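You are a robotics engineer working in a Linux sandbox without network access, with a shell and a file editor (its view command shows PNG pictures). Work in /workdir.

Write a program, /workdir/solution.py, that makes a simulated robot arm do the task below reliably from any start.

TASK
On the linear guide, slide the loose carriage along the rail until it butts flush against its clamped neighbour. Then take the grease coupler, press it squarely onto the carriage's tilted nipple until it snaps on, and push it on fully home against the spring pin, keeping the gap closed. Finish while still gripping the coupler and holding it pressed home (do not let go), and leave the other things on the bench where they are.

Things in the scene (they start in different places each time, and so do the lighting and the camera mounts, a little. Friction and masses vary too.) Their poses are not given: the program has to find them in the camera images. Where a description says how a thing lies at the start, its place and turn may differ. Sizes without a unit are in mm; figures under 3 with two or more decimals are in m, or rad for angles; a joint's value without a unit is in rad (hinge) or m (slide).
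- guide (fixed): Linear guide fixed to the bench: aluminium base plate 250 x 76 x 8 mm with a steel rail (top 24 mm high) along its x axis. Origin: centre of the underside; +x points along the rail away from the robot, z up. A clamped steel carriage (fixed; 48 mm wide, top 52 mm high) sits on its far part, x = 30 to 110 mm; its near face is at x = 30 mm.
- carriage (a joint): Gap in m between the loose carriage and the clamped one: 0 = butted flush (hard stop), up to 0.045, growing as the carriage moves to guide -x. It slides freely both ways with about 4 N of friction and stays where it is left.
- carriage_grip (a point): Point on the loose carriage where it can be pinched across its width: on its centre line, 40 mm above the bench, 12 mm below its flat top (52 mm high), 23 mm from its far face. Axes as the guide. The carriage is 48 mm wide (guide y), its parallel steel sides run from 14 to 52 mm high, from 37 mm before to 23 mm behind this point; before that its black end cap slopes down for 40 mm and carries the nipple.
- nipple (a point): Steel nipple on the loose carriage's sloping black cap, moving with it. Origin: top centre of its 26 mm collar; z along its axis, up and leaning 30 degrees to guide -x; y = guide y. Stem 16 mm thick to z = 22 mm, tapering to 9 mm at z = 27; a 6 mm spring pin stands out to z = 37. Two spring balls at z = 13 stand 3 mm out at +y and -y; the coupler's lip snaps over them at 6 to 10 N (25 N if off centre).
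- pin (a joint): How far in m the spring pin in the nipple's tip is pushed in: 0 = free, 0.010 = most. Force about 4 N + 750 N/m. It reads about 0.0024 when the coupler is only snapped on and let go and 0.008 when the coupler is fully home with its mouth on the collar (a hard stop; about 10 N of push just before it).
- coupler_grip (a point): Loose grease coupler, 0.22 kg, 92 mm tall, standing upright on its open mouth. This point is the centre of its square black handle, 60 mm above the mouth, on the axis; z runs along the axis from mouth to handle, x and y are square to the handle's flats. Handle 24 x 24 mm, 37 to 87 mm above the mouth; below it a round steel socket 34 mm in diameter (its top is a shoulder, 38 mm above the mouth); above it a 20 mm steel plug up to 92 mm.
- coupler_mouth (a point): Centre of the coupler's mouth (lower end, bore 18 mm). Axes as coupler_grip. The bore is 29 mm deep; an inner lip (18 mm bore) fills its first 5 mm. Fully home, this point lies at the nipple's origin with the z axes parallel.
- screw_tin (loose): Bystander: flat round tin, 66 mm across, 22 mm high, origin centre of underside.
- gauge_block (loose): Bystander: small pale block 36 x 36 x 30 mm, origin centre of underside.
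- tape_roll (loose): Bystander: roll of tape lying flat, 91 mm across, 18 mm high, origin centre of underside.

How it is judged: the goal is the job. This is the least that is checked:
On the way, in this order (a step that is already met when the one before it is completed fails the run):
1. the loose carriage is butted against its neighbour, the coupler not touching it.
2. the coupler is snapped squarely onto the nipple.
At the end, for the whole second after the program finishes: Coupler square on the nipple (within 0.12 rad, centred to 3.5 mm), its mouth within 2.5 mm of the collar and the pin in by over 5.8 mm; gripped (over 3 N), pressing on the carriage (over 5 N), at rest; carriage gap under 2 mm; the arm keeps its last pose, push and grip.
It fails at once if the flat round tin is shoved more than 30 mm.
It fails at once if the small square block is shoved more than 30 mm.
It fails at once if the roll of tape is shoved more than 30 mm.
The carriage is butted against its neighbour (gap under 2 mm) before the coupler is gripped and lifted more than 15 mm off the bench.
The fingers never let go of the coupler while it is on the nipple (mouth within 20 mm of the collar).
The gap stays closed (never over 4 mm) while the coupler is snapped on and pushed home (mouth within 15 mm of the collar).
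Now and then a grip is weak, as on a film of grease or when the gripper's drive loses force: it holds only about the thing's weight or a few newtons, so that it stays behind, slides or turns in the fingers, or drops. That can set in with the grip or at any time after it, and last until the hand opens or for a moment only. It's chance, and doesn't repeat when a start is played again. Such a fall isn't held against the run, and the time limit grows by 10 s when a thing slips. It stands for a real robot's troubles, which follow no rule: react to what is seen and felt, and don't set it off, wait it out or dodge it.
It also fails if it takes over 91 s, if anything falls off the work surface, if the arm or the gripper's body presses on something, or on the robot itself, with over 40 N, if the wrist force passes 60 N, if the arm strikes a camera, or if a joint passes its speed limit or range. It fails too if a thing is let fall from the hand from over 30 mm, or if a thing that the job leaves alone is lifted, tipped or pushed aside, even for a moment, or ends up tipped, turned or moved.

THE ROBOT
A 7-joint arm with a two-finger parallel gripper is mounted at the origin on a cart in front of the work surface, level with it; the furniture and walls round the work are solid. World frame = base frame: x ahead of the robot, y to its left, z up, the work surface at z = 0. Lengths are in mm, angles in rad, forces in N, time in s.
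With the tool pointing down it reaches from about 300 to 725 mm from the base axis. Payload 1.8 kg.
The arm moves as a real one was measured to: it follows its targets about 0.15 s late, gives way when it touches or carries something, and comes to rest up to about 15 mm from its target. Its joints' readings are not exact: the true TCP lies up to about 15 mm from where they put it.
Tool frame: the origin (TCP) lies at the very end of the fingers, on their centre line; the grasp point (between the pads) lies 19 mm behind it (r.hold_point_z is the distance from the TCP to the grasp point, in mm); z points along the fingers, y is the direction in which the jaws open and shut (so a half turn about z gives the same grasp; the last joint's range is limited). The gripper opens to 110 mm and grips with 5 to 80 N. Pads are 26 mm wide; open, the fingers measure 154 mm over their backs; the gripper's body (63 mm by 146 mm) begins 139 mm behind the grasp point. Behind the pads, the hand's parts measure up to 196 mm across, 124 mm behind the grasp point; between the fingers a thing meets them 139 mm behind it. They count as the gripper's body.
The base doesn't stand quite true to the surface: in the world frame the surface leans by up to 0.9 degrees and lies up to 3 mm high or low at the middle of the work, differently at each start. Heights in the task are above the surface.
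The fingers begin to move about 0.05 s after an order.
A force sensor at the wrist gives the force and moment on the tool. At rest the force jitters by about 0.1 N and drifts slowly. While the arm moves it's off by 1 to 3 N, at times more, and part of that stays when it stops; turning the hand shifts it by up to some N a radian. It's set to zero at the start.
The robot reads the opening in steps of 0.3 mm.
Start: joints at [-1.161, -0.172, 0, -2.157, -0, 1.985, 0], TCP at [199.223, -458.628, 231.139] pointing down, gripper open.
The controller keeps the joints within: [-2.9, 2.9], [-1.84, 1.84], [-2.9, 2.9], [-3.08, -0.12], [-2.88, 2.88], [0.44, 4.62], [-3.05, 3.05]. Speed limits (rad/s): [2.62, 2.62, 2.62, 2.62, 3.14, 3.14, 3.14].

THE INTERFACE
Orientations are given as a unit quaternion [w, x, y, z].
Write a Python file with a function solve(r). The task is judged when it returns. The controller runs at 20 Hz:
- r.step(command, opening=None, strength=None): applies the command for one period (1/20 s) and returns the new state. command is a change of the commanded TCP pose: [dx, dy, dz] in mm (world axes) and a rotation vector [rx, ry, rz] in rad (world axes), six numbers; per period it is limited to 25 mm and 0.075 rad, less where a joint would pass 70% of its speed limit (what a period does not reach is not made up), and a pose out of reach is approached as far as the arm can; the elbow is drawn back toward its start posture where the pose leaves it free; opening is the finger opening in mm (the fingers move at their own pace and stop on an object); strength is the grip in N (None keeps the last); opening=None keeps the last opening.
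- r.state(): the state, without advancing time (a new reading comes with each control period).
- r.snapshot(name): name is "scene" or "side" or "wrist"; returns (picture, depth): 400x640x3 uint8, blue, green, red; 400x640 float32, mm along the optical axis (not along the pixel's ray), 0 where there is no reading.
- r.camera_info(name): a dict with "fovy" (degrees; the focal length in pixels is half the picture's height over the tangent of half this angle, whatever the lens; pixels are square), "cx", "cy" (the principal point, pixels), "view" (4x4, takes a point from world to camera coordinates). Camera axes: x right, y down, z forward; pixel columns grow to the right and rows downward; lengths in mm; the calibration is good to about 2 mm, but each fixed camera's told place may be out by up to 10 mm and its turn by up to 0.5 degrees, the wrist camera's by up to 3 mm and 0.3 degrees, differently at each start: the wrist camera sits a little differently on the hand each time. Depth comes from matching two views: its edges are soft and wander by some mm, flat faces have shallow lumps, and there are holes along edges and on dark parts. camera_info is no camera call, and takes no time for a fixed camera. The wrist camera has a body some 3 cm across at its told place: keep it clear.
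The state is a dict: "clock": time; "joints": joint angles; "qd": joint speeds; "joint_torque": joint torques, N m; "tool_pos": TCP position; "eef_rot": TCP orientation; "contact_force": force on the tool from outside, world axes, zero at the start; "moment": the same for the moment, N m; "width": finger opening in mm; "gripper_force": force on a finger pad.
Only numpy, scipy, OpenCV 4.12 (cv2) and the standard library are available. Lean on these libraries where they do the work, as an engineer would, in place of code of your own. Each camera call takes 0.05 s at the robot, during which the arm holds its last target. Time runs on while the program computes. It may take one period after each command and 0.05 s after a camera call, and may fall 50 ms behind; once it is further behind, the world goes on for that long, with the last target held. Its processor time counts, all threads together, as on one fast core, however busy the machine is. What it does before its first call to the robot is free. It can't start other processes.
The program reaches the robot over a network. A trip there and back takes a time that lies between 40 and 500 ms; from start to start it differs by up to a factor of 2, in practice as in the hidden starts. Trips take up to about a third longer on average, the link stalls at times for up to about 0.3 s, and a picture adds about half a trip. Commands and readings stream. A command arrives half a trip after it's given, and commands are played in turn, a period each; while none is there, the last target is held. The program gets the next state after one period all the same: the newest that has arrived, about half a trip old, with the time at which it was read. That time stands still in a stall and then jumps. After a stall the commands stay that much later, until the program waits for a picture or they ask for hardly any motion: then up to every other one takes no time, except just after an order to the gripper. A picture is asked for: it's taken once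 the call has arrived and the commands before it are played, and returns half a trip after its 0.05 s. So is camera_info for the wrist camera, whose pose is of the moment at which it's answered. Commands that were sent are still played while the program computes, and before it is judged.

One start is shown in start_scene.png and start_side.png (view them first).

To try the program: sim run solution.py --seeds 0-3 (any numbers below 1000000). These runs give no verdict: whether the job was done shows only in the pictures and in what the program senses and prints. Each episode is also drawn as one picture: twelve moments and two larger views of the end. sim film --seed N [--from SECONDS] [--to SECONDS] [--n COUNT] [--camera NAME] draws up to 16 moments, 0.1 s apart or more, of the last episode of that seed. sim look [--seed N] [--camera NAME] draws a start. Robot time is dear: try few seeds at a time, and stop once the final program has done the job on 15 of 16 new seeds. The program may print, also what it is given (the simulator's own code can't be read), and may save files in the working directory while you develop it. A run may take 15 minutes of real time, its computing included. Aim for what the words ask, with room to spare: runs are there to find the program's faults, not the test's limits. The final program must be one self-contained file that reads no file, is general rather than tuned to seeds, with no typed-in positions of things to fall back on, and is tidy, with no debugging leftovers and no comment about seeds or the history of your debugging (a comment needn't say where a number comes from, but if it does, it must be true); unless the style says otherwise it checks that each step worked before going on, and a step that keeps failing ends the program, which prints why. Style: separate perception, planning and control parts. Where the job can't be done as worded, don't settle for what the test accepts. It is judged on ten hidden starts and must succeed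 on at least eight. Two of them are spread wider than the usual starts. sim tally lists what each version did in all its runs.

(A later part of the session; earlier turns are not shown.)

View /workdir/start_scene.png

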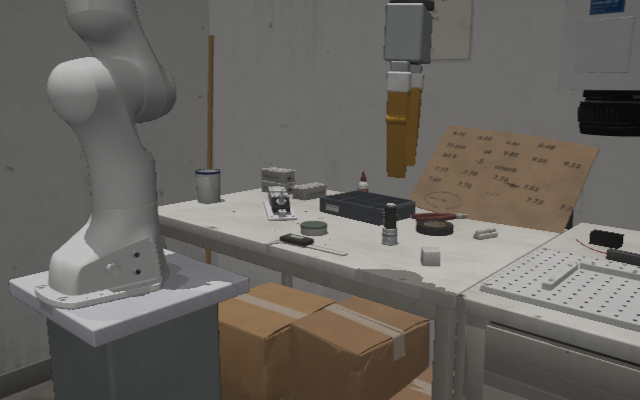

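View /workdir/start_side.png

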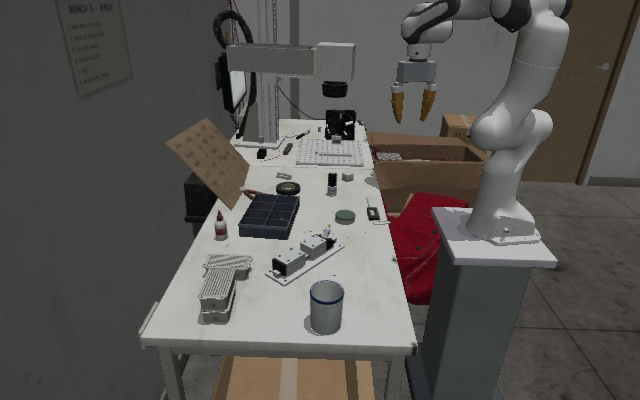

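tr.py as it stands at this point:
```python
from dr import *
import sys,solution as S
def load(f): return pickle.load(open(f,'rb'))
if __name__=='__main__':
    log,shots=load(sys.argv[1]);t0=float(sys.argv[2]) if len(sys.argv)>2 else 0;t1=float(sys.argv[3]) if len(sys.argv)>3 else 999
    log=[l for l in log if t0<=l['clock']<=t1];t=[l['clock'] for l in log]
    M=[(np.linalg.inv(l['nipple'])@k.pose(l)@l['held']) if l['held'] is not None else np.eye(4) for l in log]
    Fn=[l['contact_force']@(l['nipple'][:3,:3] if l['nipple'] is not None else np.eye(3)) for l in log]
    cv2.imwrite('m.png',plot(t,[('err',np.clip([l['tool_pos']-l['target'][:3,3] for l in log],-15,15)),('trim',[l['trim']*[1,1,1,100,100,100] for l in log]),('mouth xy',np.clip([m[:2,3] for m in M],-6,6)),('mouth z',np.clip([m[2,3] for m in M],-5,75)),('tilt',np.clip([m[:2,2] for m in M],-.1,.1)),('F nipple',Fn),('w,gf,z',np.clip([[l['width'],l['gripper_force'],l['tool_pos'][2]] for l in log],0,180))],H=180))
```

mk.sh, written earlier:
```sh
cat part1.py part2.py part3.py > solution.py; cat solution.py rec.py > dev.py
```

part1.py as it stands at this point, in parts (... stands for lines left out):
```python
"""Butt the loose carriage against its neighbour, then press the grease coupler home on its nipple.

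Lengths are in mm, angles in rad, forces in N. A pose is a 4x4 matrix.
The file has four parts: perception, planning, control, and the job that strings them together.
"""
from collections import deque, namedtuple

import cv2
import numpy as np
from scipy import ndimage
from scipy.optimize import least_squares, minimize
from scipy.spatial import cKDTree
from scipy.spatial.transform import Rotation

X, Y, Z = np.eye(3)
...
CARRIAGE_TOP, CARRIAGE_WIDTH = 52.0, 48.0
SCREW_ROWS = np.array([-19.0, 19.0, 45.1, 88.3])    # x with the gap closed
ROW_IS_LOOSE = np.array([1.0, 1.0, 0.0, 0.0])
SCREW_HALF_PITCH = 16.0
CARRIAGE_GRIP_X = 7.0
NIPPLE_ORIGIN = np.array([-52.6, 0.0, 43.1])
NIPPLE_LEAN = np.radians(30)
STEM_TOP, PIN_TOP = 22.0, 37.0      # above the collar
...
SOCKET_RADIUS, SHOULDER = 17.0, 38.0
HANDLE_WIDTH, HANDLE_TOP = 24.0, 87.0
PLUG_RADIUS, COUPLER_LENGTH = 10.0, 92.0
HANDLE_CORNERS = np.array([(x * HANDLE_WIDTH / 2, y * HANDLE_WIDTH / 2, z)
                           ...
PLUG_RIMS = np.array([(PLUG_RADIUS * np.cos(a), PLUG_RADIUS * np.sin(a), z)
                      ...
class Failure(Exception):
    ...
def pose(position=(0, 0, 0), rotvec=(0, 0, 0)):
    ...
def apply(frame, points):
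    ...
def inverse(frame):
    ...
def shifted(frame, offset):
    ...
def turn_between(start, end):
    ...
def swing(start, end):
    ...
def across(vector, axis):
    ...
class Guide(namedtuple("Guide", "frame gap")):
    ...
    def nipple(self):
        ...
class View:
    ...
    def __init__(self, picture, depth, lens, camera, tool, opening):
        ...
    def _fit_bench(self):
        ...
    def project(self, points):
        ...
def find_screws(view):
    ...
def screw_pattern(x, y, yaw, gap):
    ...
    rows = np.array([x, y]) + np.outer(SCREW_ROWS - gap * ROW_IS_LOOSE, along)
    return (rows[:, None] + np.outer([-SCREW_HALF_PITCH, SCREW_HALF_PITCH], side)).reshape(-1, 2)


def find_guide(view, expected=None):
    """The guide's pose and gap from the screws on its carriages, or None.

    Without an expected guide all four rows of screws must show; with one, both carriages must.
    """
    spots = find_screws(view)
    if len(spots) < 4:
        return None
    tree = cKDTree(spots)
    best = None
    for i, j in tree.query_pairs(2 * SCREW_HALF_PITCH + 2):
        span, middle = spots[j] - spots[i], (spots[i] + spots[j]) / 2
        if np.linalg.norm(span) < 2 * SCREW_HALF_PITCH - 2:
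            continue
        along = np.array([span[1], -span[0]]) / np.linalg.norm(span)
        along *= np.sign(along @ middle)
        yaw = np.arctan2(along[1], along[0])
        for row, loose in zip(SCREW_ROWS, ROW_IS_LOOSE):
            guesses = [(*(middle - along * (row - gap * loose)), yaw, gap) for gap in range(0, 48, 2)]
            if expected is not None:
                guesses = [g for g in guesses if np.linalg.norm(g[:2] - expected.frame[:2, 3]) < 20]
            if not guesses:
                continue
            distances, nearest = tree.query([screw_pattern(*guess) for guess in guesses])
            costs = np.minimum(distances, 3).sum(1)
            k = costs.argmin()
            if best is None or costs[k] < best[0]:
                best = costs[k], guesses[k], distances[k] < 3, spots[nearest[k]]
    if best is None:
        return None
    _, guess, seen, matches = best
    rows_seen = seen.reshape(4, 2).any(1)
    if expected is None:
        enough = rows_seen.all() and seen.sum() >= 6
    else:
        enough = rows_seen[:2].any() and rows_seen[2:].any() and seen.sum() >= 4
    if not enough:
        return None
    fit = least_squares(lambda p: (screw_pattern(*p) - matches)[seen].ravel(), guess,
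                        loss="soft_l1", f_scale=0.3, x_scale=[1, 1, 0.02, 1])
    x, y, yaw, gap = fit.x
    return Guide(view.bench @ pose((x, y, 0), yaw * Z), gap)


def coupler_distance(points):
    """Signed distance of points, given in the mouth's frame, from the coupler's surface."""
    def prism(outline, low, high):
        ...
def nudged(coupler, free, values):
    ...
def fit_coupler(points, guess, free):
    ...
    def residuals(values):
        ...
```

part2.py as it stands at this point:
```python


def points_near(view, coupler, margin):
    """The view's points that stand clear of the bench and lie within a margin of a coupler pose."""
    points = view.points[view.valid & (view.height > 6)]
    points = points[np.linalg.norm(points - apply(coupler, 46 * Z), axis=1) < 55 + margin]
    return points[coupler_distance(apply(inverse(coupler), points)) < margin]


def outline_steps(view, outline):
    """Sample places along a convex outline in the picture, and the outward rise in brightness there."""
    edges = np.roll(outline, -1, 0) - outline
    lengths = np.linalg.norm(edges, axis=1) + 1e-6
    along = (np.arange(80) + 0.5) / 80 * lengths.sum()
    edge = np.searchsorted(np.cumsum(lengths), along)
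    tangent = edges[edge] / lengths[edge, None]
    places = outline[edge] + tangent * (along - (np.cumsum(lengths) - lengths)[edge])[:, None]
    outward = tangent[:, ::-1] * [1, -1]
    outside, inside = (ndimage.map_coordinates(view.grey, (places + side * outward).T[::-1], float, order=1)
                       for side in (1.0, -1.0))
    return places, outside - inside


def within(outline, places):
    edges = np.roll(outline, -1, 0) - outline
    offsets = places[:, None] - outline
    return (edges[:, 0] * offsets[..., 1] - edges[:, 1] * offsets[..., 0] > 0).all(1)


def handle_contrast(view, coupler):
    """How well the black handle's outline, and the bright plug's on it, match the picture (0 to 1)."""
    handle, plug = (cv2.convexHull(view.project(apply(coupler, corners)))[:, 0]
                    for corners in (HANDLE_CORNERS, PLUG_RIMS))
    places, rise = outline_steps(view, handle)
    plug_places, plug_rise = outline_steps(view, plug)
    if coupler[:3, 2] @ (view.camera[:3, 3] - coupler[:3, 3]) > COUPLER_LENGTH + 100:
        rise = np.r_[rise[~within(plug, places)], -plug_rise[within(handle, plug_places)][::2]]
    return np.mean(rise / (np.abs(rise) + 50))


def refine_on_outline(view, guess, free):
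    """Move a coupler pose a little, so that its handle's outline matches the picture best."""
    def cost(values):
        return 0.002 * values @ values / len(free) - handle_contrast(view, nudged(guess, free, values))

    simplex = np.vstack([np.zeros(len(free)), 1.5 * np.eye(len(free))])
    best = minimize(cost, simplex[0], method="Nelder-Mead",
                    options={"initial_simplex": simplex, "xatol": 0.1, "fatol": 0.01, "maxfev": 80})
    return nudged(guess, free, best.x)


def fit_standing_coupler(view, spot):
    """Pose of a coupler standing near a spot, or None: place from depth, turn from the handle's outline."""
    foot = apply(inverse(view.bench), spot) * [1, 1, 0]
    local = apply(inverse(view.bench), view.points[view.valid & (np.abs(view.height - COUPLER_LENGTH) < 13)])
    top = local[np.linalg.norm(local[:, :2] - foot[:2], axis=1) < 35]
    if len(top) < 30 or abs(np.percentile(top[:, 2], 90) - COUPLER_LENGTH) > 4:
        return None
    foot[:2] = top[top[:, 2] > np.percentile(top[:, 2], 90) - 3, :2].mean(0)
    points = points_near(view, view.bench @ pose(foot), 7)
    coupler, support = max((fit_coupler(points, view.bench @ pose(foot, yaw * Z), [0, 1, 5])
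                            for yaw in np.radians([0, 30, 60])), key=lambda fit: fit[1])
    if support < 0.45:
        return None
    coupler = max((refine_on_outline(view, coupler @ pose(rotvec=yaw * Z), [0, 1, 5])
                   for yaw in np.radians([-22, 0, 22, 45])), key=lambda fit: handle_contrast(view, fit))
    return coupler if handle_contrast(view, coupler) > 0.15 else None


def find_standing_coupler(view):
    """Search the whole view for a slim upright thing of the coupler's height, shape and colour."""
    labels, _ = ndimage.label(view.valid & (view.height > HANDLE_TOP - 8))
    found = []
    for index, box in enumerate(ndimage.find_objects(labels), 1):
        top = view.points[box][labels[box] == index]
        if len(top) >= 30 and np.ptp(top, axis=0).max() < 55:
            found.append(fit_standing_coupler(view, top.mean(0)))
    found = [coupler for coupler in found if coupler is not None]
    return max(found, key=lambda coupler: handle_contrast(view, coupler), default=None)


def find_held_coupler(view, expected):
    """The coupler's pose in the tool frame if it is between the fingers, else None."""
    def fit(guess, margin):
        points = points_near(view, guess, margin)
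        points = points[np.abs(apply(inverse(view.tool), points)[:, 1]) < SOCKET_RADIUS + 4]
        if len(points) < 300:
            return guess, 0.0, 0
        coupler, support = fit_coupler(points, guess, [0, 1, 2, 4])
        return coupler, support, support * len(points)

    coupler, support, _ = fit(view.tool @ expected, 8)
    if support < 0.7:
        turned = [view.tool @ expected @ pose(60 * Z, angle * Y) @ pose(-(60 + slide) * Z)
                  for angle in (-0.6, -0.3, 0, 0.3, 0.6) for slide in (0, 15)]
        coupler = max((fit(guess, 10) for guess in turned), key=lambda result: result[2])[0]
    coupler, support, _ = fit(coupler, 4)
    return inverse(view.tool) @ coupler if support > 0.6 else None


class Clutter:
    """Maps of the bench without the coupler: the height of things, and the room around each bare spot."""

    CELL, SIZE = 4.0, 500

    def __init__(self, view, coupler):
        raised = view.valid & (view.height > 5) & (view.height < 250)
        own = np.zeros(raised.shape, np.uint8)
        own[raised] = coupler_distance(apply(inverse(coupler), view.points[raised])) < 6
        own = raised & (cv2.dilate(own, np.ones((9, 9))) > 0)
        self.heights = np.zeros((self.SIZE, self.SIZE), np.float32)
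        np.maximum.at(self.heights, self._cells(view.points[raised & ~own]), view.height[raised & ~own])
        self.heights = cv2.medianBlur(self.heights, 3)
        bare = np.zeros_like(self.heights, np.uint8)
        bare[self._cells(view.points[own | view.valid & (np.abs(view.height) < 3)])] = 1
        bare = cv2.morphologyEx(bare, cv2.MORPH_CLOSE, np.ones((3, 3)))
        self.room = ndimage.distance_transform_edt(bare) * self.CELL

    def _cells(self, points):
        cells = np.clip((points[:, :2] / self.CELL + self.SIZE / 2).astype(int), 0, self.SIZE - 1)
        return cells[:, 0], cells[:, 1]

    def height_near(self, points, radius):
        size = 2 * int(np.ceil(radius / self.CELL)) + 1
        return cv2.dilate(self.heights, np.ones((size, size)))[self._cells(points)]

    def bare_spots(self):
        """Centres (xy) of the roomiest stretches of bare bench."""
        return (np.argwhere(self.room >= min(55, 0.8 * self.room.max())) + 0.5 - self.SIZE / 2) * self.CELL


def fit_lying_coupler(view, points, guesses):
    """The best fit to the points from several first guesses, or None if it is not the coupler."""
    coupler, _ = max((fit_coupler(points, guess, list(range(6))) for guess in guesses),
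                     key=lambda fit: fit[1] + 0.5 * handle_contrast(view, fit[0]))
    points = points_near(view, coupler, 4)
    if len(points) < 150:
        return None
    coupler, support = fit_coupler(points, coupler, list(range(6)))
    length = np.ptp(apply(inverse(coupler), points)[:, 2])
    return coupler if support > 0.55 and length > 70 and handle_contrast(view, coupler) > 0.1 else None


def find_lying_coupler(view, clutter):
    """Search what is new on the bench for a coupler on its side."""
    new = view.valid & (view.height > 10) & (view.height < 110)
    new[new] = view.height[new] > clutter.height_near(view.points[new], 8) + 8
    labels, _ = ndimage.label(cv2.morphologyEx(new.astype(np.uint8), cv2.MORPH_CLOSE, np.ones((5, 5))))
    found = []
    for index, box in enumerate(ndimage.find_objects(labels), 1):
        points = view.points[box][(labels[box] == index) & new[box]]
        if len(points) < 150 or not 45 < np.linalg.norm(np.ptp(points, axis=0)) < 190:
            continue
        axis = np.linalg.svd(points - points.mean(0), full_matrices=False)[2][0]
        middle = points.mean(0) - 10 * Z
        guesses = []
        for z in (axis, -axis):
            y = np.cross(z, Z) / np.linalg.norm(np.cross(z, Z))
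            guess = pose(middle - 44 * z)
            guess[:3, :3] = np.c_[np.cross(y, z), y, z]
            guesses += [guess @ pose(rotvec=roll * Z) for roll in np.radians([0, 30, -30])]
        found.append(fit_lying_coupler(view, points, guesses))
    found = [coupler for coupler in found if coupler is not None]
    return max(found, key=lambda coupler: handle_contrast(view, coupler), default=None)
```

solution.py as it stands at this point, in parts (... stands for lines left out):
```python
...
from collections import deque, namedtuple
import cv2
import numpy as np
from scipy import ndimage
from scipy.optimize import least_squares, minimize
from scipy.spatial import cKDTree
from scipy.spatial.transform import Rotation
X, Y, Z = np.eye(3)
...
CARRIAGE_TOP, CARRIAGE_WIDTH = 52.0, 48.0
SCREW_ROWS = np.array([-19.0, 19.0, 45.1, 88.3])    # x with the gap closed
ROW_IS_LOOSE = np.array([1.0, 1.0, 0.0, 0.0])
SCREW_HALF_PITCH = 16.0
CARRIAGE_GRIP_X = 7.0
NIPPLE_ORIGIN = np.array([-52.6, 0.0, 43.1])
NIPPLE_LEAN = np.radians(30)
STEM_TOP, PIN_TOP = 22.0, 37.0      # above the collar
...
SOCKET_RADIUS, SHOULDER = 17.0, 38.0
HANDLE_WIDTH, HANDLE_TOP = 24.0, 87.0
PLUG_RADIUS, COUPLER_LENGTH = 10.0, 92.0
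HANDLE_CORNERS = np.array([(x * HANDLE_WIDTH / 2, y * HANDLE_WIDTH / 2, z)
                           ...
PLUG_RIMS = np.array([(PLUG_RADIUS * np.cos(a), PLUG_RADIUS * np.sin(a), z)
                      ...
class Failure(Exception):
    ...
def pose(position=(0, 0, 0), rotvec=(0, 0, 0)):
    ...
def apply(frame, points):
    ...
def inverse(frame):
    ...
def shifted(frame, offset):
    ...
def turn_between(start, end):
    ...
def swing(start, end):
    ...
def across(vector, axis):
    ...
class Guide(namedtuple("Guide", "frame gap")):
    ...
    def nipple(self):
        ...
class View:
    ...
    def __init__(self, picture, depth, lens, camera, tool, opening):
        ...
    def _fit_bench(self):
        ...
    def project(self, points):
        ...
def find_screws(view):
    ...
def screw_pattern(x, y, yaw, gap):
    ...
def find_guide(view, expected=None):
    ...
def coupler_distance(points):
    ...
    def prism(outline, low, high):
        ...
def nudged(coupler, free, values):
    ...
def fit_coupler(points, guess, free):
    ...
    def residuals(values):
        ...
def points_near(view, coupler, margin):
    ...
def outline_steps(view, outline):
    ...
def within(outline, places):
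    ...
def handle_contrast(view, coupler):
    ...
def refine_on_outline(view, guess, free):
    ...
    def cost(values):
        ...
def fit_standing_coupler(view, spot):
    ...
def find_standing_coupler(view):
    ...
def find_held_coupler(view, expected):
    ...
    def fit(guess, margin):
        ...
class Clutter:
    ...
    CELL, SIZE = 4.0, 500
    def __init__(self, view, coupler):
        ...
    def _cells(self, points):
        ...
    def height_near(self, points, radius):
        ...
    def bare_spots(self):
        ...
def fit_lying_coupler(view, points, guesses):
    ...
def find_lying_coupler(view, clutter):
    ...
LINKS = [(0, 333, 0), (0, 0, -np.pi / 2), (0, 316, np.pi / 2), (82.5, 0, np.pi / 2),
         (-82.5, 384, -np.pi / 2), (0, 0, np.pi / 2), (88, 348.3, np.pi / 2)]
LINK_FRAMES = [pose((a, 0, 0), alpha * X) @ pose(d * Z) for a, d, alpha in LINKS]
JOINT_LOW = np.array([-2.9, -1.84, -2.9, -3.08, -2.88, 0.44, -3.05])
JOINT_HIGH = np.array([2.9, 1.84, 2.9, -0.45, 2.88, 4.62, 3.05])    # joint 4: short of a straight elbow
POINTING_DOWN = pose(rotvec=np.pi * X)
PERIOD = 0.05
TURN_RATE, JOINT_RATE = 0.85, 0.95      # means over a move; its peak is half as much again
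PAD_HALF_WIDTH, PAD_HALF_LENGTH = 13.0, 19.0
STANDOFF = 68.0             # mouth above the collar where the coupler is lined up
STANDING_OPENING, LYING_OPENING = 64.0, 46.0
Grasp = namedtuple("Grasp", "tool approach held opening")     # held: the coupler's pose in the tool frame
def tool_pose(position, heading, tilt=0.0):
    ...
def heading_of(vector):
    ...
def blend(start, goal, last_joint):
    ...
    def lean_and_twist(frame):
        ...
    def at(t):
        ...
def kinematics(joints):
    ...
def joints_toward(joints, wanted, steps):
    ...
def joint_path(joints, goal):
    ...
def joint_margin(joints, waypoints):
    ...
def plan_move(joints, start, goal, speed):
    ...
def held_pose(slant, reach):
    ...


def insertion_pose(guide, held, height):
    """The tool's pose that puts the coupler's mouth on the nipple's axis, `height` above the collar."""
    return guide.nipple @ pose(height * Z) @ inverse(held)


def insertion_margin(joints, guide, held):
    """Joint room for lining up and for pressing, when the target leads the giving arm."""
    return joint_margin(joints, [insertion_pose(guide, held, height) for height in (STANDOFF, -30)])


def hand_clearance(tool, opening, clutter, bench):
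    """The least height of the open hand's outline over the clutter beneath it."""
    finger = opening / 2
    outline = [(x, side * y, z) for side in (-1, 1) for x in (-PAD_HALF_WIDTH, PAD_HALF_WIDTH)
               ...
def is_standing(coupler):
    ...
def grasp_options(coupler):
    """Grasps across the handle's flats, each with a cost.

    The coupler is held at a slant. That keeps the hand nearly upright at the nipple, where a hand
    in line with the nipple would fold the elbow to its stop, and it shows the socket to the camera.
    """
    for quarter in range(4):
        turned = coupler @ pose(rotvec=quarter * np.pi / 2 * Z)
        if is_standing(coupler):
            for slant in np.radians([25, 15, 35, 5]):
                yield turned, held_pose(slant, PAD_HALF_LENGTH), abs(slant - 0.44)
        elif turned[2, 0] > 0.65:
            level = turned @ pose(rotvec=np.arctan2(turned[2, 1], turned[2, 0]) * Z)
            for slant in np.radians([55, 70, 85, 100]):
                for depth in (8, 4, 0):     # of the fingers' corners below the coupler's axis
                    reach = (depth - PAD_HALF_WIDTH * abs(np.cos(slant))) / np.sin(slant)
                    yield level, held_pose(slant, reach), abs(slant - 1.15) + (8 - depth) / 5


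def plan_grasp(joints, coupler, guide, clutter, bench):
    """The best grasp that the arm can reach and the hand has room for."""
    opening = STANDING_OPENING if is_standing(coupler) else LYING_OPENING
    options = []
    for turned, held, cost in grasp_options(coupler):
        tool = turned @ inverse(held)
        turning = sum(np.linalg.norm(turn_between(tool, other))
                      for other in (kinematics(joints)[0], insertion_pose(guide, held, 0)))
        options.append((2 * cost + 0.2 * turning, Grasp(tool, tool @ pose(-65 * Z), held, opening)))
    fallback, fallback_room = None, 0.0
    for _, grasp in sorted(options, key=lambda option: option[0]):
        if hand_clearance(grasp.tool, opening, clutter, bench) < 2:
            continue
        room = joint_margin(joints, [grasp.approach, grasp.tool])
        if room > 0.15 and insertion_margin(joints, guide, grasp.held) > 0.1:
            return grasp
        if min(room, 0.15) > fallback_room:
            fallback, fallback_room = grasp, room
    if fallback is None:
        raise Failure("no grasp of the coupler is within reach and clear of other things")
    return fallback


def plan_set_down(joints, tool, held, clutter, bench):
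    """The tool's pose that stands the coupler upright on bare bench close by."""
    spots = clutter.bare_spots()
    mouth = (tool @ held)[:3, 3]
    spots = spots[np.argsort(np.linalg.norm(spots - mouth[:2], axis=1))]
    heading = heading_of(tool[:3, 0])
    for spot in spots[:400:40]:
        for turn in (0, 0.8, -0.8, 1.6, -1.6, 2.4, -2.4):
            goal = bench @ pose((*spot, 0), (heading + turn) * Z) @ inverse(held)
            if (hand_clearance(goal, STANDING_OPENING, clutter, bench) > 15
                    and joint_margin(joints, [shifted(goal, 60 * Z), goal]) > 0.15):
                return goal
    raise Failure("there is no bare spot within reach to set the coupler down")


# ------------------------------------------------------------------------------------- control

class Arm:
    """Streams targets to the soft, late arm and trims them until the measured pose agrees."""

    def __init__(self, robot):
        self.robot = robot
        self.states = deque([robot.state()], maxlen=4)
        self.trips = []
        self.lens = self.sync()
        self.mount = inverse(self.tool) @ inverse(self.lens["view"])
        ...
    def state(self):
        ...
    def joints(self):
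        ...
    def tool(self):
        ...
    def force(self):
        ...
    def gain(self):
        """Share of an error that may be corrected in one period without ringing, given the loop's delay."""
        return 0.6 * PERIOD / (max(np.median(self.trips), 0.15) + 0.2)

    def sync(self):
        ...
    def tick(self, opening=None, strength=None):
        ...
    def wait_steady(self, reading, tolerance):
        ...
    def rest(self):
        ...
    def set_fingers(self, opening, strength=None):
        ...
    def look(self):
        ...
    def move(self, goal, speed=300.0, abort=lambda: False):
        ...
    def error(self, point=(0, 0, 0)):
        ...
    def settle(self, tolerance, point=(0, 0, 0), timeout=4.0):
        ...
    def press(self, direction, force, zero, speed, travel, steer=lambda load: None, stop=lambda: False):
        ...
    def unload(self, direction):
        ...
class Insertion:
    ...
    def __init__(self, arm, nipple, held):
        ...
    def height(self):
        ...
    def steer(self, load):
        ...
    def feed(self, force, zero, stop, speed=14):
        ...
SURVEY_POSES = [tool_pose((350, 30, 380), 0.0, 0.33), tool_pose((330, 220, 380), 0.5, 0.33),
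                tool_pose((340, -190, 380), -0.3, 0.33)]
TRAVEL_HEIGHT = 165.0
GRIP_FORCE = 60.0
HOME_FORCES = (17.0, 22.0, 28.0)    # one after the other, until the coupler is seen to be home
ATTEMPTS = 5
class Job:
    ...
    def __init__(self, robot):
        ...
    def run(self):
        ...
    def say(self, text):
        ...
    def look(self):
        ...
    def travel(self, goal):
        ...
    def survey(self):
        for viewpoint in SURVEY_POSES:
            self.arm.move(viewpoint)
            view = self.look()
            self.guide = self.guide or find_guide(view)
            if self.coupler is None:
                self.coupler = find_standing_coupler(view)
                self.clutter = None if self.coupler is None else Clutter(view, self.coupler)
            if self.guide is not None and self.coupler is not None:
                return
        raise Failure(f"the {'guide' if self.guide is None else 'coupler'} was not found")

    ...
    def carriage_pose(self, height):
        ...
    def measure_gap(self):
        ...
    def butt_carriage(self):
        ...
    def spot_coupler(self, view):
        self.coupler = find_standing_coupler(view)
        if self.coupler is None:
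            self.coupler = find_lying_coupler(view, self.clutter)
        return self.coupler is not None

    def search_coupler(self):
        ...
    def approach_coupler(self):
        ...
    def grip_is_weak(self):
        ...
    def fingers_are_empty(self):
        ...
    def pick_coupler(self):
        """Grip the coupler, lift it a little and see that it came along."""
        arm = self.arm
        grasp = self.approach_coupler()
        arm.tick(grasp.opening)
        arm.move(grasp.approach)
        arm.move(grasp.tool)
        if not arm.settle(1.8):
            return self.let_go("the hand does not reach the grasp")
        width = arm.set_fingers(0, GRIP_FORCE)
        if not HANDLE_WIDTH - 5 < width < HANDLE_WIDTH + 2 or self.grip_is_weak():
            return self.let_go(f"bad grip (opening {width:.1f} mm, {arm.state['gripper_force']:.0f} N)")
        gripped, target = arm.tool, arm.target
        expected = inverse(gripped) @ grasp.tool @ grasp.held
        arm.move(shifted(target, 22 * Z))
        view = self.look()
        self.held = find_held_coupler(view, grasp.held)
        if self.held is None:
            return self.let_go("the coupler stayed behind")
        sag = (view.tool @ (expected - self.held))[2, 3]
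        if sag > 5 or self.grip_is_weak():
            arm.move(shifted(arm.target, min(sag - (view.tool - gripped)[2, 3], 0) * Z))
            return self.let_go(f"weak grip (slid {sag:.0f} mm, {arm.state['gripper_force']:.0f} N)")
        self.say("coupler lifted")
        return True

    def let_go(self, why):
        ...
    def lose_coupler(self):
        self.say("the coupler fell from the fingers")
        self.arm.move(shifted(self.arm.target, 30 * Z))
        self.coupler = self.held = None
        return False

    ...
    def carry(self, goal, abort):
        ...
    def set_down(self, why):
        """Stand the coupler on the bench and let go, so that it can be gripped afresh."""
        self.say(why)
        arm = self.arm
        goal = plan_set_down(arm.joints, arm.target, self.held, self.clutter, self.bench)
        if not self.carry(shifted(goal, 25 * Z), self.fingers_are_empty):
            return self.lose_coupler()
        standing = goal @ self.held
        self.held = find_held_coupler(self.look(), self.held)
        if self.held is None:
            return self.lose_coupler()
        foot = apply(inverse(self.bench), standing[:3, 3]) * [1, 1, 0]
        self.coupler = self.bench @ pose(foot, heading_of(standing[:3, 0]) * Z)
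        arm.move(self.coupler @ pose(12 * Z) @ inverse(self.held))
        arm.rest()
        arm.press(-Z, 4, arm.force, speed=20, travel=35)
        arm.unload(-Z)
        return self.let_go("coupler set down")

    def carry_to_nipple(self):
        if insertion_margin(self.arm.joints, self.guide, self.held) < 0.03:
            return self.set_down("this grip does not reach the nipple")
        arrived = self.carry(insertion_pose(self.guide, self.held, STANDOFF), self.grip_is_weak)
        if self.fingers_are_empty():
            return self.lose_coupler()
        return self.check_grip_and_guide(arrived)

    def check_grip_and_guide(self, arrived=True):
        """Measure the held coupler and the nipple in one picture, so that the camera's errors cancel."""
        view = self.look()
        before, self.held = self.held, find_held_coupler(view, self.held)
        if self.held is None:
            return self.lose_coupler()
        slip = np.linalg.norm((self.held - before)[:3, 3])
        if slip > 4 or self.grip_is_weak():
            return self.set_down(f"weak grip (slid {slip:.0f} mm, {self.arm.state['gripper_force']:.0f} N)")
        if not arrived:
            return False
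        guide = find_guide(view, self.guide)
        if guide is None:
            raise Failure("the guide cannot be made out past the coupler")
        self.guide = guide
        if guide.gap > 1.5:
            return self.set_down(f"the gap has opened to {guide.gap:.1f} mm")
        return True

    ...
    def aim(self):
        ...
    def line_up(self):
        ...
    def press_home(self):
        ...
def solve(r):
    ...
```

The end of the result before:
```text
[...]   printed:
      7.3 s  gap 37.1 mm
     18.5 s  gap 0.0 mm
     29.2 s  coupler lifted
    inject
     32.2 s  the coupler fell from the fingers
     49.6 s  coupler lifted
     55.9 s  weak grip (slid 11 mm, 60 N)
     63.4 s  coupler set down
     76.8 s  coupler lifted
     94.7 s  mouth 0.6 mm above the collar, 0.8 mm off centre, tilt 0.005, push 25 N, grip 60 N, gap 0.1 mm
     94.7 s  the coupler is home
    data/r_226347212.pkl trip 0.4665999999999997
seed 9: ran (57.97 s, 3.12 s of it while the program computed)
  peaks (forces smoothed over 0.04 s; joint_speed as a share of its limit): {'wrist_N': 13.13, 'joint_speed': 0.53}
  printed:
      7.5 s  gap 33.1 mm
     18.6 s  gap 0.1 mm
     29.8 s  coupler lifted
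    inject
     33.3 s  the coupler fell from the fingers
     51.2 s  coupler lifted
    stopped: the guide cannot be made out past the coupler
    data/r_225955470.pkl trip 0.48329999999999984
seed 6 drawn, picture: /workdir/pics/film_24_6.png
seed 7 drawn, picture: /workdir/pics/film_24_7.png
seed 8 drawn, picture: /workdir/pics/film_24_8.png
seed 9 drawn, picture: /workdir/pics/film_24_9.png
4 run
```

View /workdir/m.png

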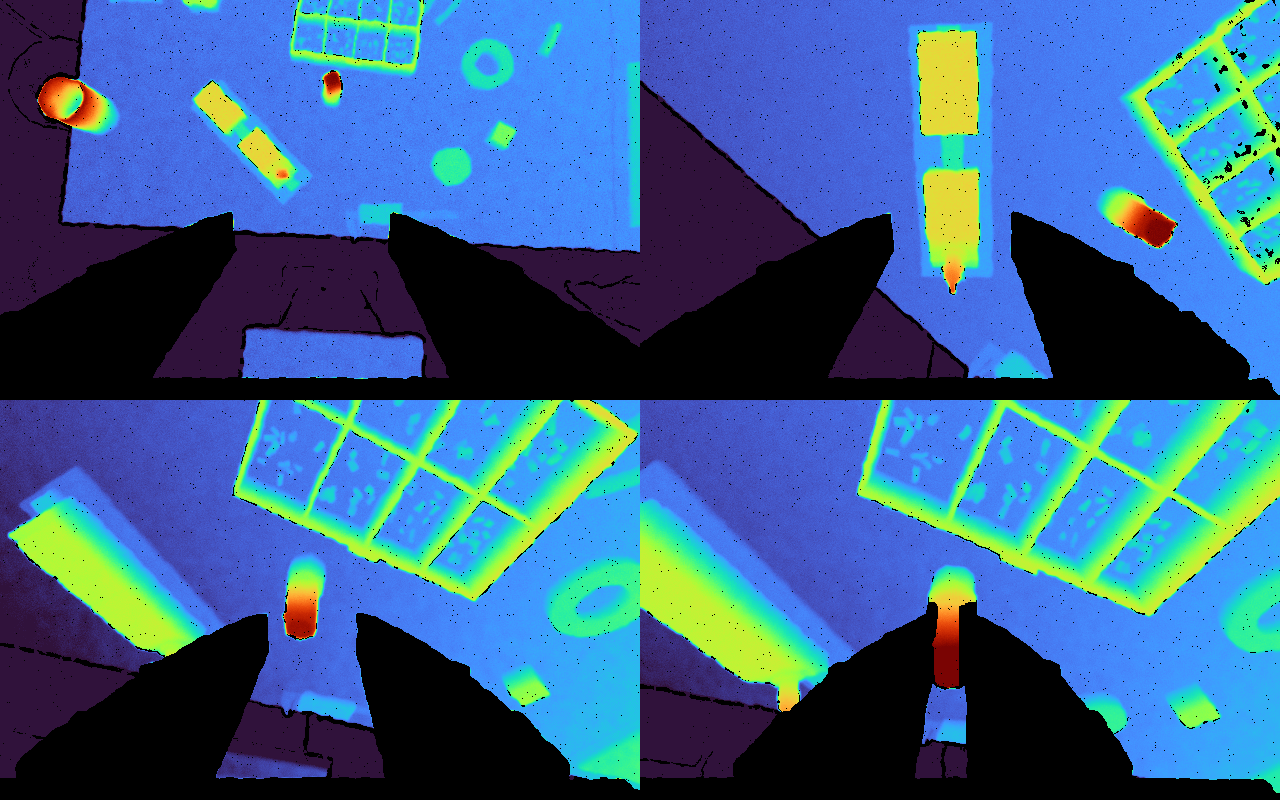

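```bash
cd /workdir; cat > a7.py <<'E'
from tr import *
o=[]
for f in sys.argv[1:]:
  log,shots=load(f)
  for sh in shots:
    s=sh[2]
    if s['clock']<35:continue
    v=mk(S,sh);print(round(s['clock'],1),s['tool_pos'],v.tool[:3,2],s['joints'].round(2),s['width'],None if s['held'] is None else s['held'][:3,[2,3]].T.ravel())
    if s['clock']<65 and s['tool_pos'][2]<300:
        im=v.picture.copy();cv2.putText(im,'%s %.1f'%(f[-8:-4],s['clock']),(5,20),0,.7,(0,0,255),2);o.append(cv2.resize(im,None,fx=.75,fy=.75))
while len(o)%3:o.append(o[0]*0)
cv2.imwrite('m.png',np.vstack([np.hstack(o[i:i+3]) for i in range(0,len(o),3)]))
E
python3 a7.py $(grep -o 'data/r_[0-9]*.pkl' out.txt)
```

View /workdir/m.png

```text
40.0 [ 616.798 -195.09    83.724] [-0.342 -0.487 -0.804] [-0.    0.76 -0.05 -1.3  -0.49  1.67  2.3 ] 63.92 None
47.1 [ 611.22  -211.342   45.02 ] [-0.326 -0.467 -0.822] [ 0.05  0.77 -0.18 -1.39 -0.41  1.81  2.3 ] 25.024 None
52.7 [481.36  227.612 159.673] [-0.267 -0.209 -0.941] [ 0.3   0.34  0.21 -1.67 -0.12  1.66 -0.05] 25.024 [-0.788 -0.    -0.616 42.562  1.472 33.487]
37.1 [371.435  20.614  83.266] [-0.054  0.034 -0.998] [-0.1  -0.32  0.13 -2.71  0.11  2.33  0.71] 63.92 None
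42.9 [381.499  32.117  36.159] [-0.02   0.041 -0.999] [ 0.01 -0.2   0.05 -2.75  0.09  2.53  0.73] 21.488 None
35.8 [353.135  27.866 382.007] [ 0.343 -0.015 -0.939] [-0.09 -1.02  0.13 -2.51  0.1   1.84 -0.02] 109.888 None
42.7 [ 579.39  -247.531   77.272] [-0.409 -0.137 -0.902] [-0.24  0.78 -0.05 -1.19 -0.21  1.6   2.61] 63.92 None
49.6 [ 566.81  -248.608   34.748] [-0.384 -0.133 -0.914] [-0.23  0.75 -0.08 -1.37 -0.19  1.76  2.61] 21.488 None
55.9 [458.377  87.303 148.519] [-0.403 -0.439 -0.803] [ 0.23  0.4   0.18 -1.69 -0.31  1.48 -0.26] 19.311999999999998 [-0.936 -0.    -0.352 52.04   0.018 15.573]
59.0 [406.957  42.066  80.174] [-0.599 -0.62  -0.507] [ 0.43  0.73 -0.03 -1.55 -0.34  1.29 -0.25] 19.311999999999998 [-0.872 -0.    -0.489 46.671 -0.386 25.544]
69.8 [415.449  55.313 112.258] [-0.264 -0.34  -0.903] [ 0.45  0.08 -0.13 -2.18 -0.25  1.88 -0.33] 63.92 None
76.8 [410.556  39.425  69.348] [-0.262 -0.277 -0.925] [ 0.31  0.09 -0.06 -2.28 -0.22  2.03 -0.31] 21.215999999999998 None
79.8 [452.255  77.081 143.38 ] [ 0.086  0.053 -0.995] [ 0.27 -0.29 -0.12 -2.54  0.01  2.34 -0.61] 21.215999999999998 [-0.406 -0.    -0.914 26.742 -0.618 39.674]
86.5 [455.736  92.099 125.729] [ 0.097  0.066 -0.993] [ 0.22 -0.25 -0.05 -2.56  0.05  2.41 -0.65] 21.215999999999998 [-0.406 -0.    -0.914 26.608 -0.911 39.604]
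94.7 [473.548 109.485  85.611] [ 0.085  0.064 -0.994] [ 0.22 -0.11 -0.02 -2.52  0.07  2.51 -0.65] 21.215999999999998 [-0.409  0.    -0.913 26.836 -0.798 39.678]
36.9 [348.906  25.781 381.313] [ 0.34  -0.018 -0.94 ] [ 0.07 -1.02  0.04 -2.52 -0.02  1.84  0.08] 109.888 None
43.2 [592.433 145.262  79.102] [-0.065 -0.46  -0.886] [ 0.36  0.56  0.11 -1.59 -0.47  1.83  2.38] 63.92 None
51.2 [587.523 143.078  34.426] [-0.043 -0.426 -0.903] [ 0.51  0.56 -0.09 -1.7  -0.37  2.01  2.37] 21.488 None
56.4 [430.889  83.849 147.308] [-0.41  -0.433 -0.803] [ 0.34  0.32  0.05 -1.81 -0.26  1.53 -0.28] 21.488 [-0.931 -0.    -0.366 50.782  1.345 16.537]
```

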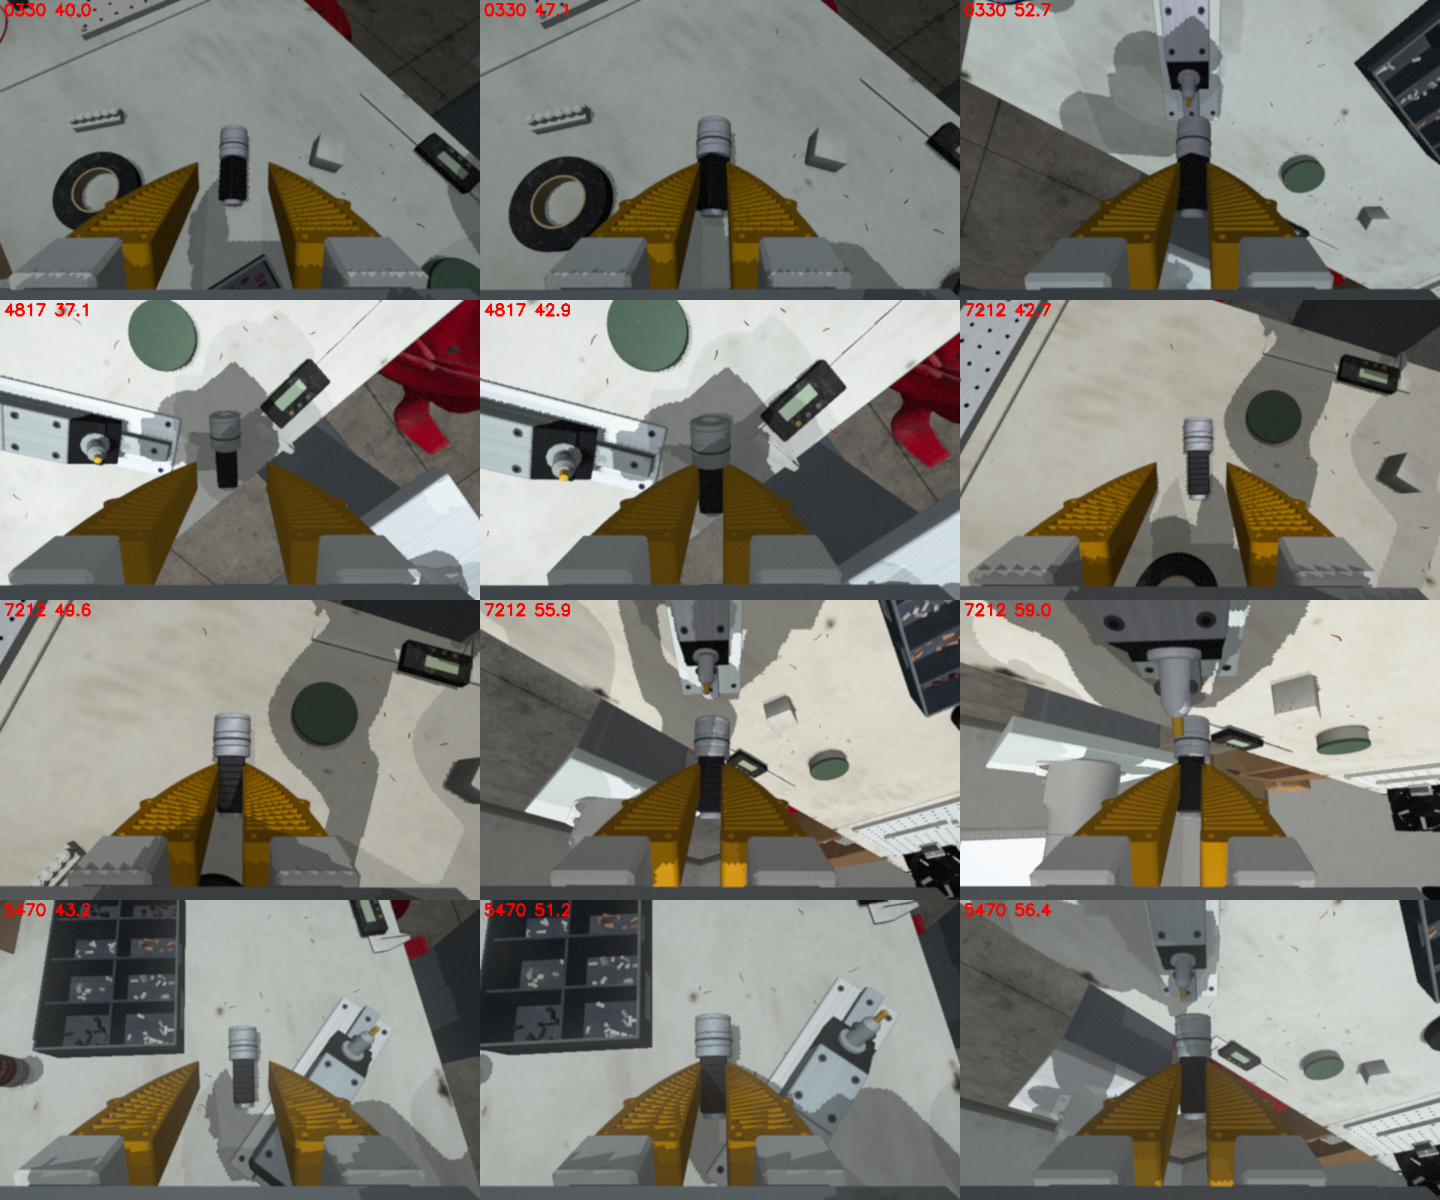

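```bash
cd /workdir; python3 tr.py data/r_226347212.pkl 40 82
```

View /workdir/m.png

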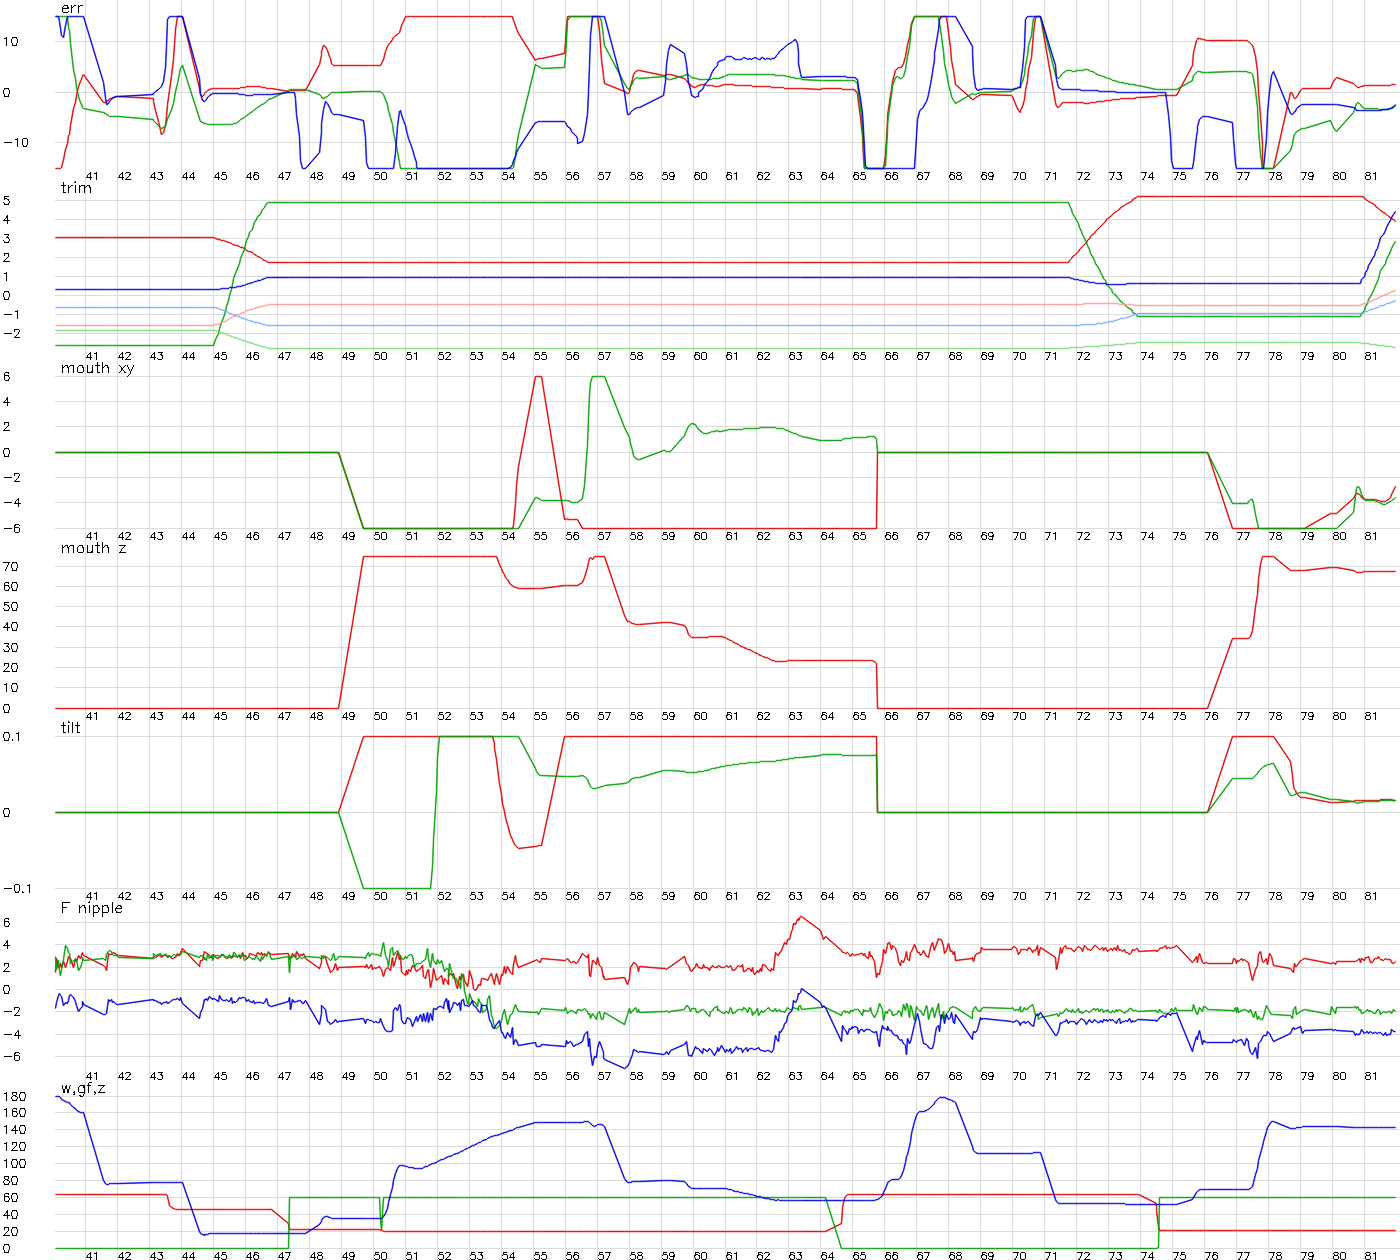

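```bash
cd /workdir; python3 - <<'E'
s=open('part1.py').read()
s=s.replace("""    Without an expected guide all four rows of screws must show; with one, both carriages must.
""","""    Without an expected guide all four rows of screws must show. With one, the loose carriage's screws
    are enough, and the expected gap is kept if the clamped carriage is out of sight.
""")
s=s.replace("""        enough = rows_seen[:2].any() and rows_seen[2:].any() and seen.sum() >= 4
""","""        enough = rows_seen[:2].any() and seen.sum() >= 4
""")
s=s.replace("""    x, y, yaw, gap = fit.x
    return Guide(view.bench @ pose((x, y, 0), yaw * Z), gap)
""","""    x, y, yaw, gap = fit.x
    frame = view.bench @ pose((x, y, 0), yaw * Z)
    if not rows_seen[2:].any():
        return Guide(frame @ pose((expected.gap - gap) * X), expected.gap)
    return Guide(frame, gap)
""")
open('part1.py','w').write(s)
s=open('part2.py').read()
s=s.replace('''def find_lying_coupler(view, clutter):
    """Search what is new on the bench for a coupler on its side."""
    new = view.valid & (view.height > 10) & (view.height < 110)
''','''def find_lying_coupler(view, clutter, expected=None):
    """Search what is new on the bench, near the expected pose if there is one, for a coupler on its side."""
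    new = view.valid & (view.height > 10) & (view.height < 110)
    if expected is not None:
        new &= np.linalg.norm(view.points - apply(expected, COUPLER_LENGTH / 2 * Z), axis=-1) < 90
''').replace("apply(coupler, 46 * Z)","apply(coupler, COUPLER_LENGTH / 2 * Z)")
open('part2.py','w').write(s)

s=open('part3.py').read()
s=s.replace("""        self.coupler = find_standing_coupler(view)
        if self.coupler is None:
            self.coupler = find_lying_coupler(view, self.clutter)
""","""        standing = find_standing_coupler(view)
        self.coupler = standing if standing is not None else find_lying_coupler(view, self.clutter, self.coupler)
""")
s=s.replace("abs(slant - 1.15) +","slant - 0.95 +").replace("[55, 70, 85, 100]","[55, 67, 80, 95, 110]")
s=s.replace('''def insertion_margin(joints, guide, held):
    """Joint room for lining up and for pressing, when the target leads the giving arm."""
    return joint_margin(joints, [insertion_pose(guide, held, height) for height in (STANDOFF, -30)])
''','''def can_insert(joints, guide, held, margin):
    """Whether this grip leaves the carriage in view and the joints room, also as the target leads the push."""
    waypoints = [insertion_pose(guide, held, height) for height in (STANDOFF, -30)]
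    return -held[2, 2] > np.cos(np.radians(75)) and joint_margin(joints, waypoints) > margin
''')
s=s.replace("insertion_margin(joints, guide, grasp.held) > 0.1","can_insert(joints, guide, grasp.held, 0.1)")
s=s.replace("if insertion_margin(self.arm.joints, self.guide, self.held) < 0.03:","if not can_insert(self.arm.joints, self.guide, self.held, 0.03):")
a=s.index("def plan_set_down");b=s.index("# ------------------------------------------------------------------------------------- control")
s=s[:a]+'''def plan_set_down(joints, tool, held, clutter, bench):
    """Where to put the held coupler on bare bench close by: its pose there.

    It is stood upright if the grip allows. If not, it is laid with its mouth turned from the far
    side, so that the next grip can be less slanted.
    """
    spots = clutter.bare_spots()
    spots = spots[np.argsort(np.linalg.norm(spots - (tool @ held)[:2, 3], axis=1))][:1200:60]
    standing = (pose((*spot, 0), (heading_of(tool[:3, 0]) + turn) * Z)
                for spot in spots for turn in (0, 0.8, -0.8, 1.6, -1.6))
    lying = (pose((*spot, 13), (heading_of(spot) + turn) * Z) @ pose(rotvec=-1.66 * Y) @ pose(-46 * Z)
             for spot in spots for turn in sorted((1.9, -1.9), key=lambda t: -t * np.cross(tool[:3, 3], tool[:3, 0])[2]))
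    for coupler in chain(standing if -held[2, 2] > 0.3 else [], lying):
        goal = bench @ coupler @ inverse(held)
        if (hand_clearance(shifted(goal, 10 * Z), STANDING_OPENING, clutter, bench) > 5
                and joint_margin(joints, [shifted(goal, 60 * Z), goal]) > 0.15):
            return bench @ coupler
    raise Failure("there is no bare spot within reach to set the coupler down")


'''+s[b:]
a=s.index("        goal = plan_set_down(");b=s.index("    def carry_to_nipple")
s=s[:a]+'''        self.coupler = plan_set_down(arm.joints, arm.target, self.held, self.clutter, self.bench)
        if not self.carry(shifted(self.coupler, 20 * Z) @ inverse(self.held), self.fingers_are_empty):
            return self.lose_coupler()
        self.held = find_held_coupler(self.look(), self.held)
        if self.held is None:
            return self.lose_coupler()
        zero = arm.force
        arm.move(shifted(self.coupler, 2 * Z) @ inverse(self.held), speed=25)
        arm.press(-Z, 4, zero, speed=20, travel=30)
        arm.unload(-Z)
        return self.let_go("coupler set down")

'''+s[b:]
s=s.replace('"""Stand the coupler on the bench and let go,','"""Put the coupler on the bench and let go,')
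s=s.replace('''            raise Failure("the guide cannot be made out past the coupler")''','''            return self.set_down("the guide cannot be made out past the coupler")''')
s=s.replace('''            return self.let_go("the hand does not reach the grasp")
''','''            return self.let_go("the hand does not reach the grasp")
        if not is_standing(self.coupler):       # feel for the bench, to take as deep a grip as can be
            arm.press(-Z, 1.5, arm.force, speed=20, travel=10)
''')
s=s.replace("0.15) + 0.2)","0.2) + 0.15)")
s=s.replace("""        self.arm.move(shifted(self.arm.target, 30 * Z))
""","""        self.arm.move(shifted(self.arm.target, 20 * Z))
""")
open('part3.py','w').write(s)
s=open('part1.py').read()
s=s.replace("from collections import deque, namedtuple\n","from collections import deque, namedtuple\nfrom itertools import chain\n")
open('part1.py','w').write(s)
E
sh mk.sh; cat dev.py inj.py > dev2.py; sim run dev2.py --seeds 6-9 | tee out.txt
```

```text
seed 6: ran (72.43 s, 1.94 s of it while the program computed)
  peaks (forces smoothed over 0.04 s; joint_speed as a share of its limit): {'wrist_N': 13.03, 'joint_speed': 0.7}
  printed:
      7.4 s  gap 39.5 mm
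     17.7 s  gap -0.2 mm
     28.2 s  coupler lifted
    inject
     31.1 s  the coupler fell from the fingers
     47.8 s  coupler lifted
     53.0 s  the guide cannot be made out past the coupler
     59.0 s  coupler set down
    stopped: no grasp of the coupler is within reach and clear of other things
    data/r_227765815.pkl trip 0.3500000000000014
seed 7: ran (91.72 s, 2.12 s of it while the program computed)
  peaks (forces smoothed over 0.04 s; joint_speed as a share of its limit): {'wrist_N': 23.46, 'joint_speed': 0.49}
  printed:
      7.3 s  gap 22.1 mm
     17.0 s  gap -0.3 mm
     26.6 s  coupler lifted
    inject
     30.1 s  the coupler fell from the fingers
     47.6 s  coupler lifted
     52.0 s  the guide cannot be made out past the coupler
     57.6 s  coupler set down
     73.8 s  coupler lifted
     89.9 s  mouth -0.6 mm above the collar, 0.8 mm off centre, tilt 0.010, push 25 N, grip 60 N, gap -0.3 mm
     89.9 s  the coupler is home
    data/r_227943216.pkl trip 0.3583999999999996
seed 8: stopped at 91.01 s: out of time (91.01 s, 1.98 s of it while the program computed)
  peaks (forces smoothed over 0.04 s; joint_speed as a share of its limit): {'wrist_N': 12.84, 'joint_speed': 0.49}
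  printed:
      7.3 s  gap 37.1 mm
     18.4 s  gap 0.0 mm
     29.4 s  coupler lifted
    inject
     32.5 s  the coupler fell from the fingers
     53.1 s  coupler lifted
     59.5 s  the guide cannot be made out past the coupler
     66.3 s  coupler set down
     78.8 s  coupler lifted
     82.2 s  the gap has opened to 5.9 mm
     88.7 s  coupler set down
seed 9: stopped at 62.35 s: the force at the wrist passed 60 N (62.35 s, 1.79 s of it while the program computed)
  peaks (forces smoothed over 0.04 s; joint_speed as a share of its limit): {'wrist_N': 60.09, 'joint_speed': 0.48}
  printed:
      7.5 s  gap 33.1 mm
     18.4 s  gap 0.0 mm
     29.4 s  coupler lifted
    inject
     32.9 s  the coupler fell from the fingers
     47.9 s  the hand does not reach the grasp
     62.1 s  the hand does not reach the grasp
seed 6 drawn, picture: /workdir/pics/film_28_6.png
seed 7 drawn, picture: /workdir/pics/film_28_7.png
seed 8 drawn, picture: /workdir/pics/film_28_8.png
seed 9 drawn, picture: /workdir/pics/film_28_9.png
4 run
```

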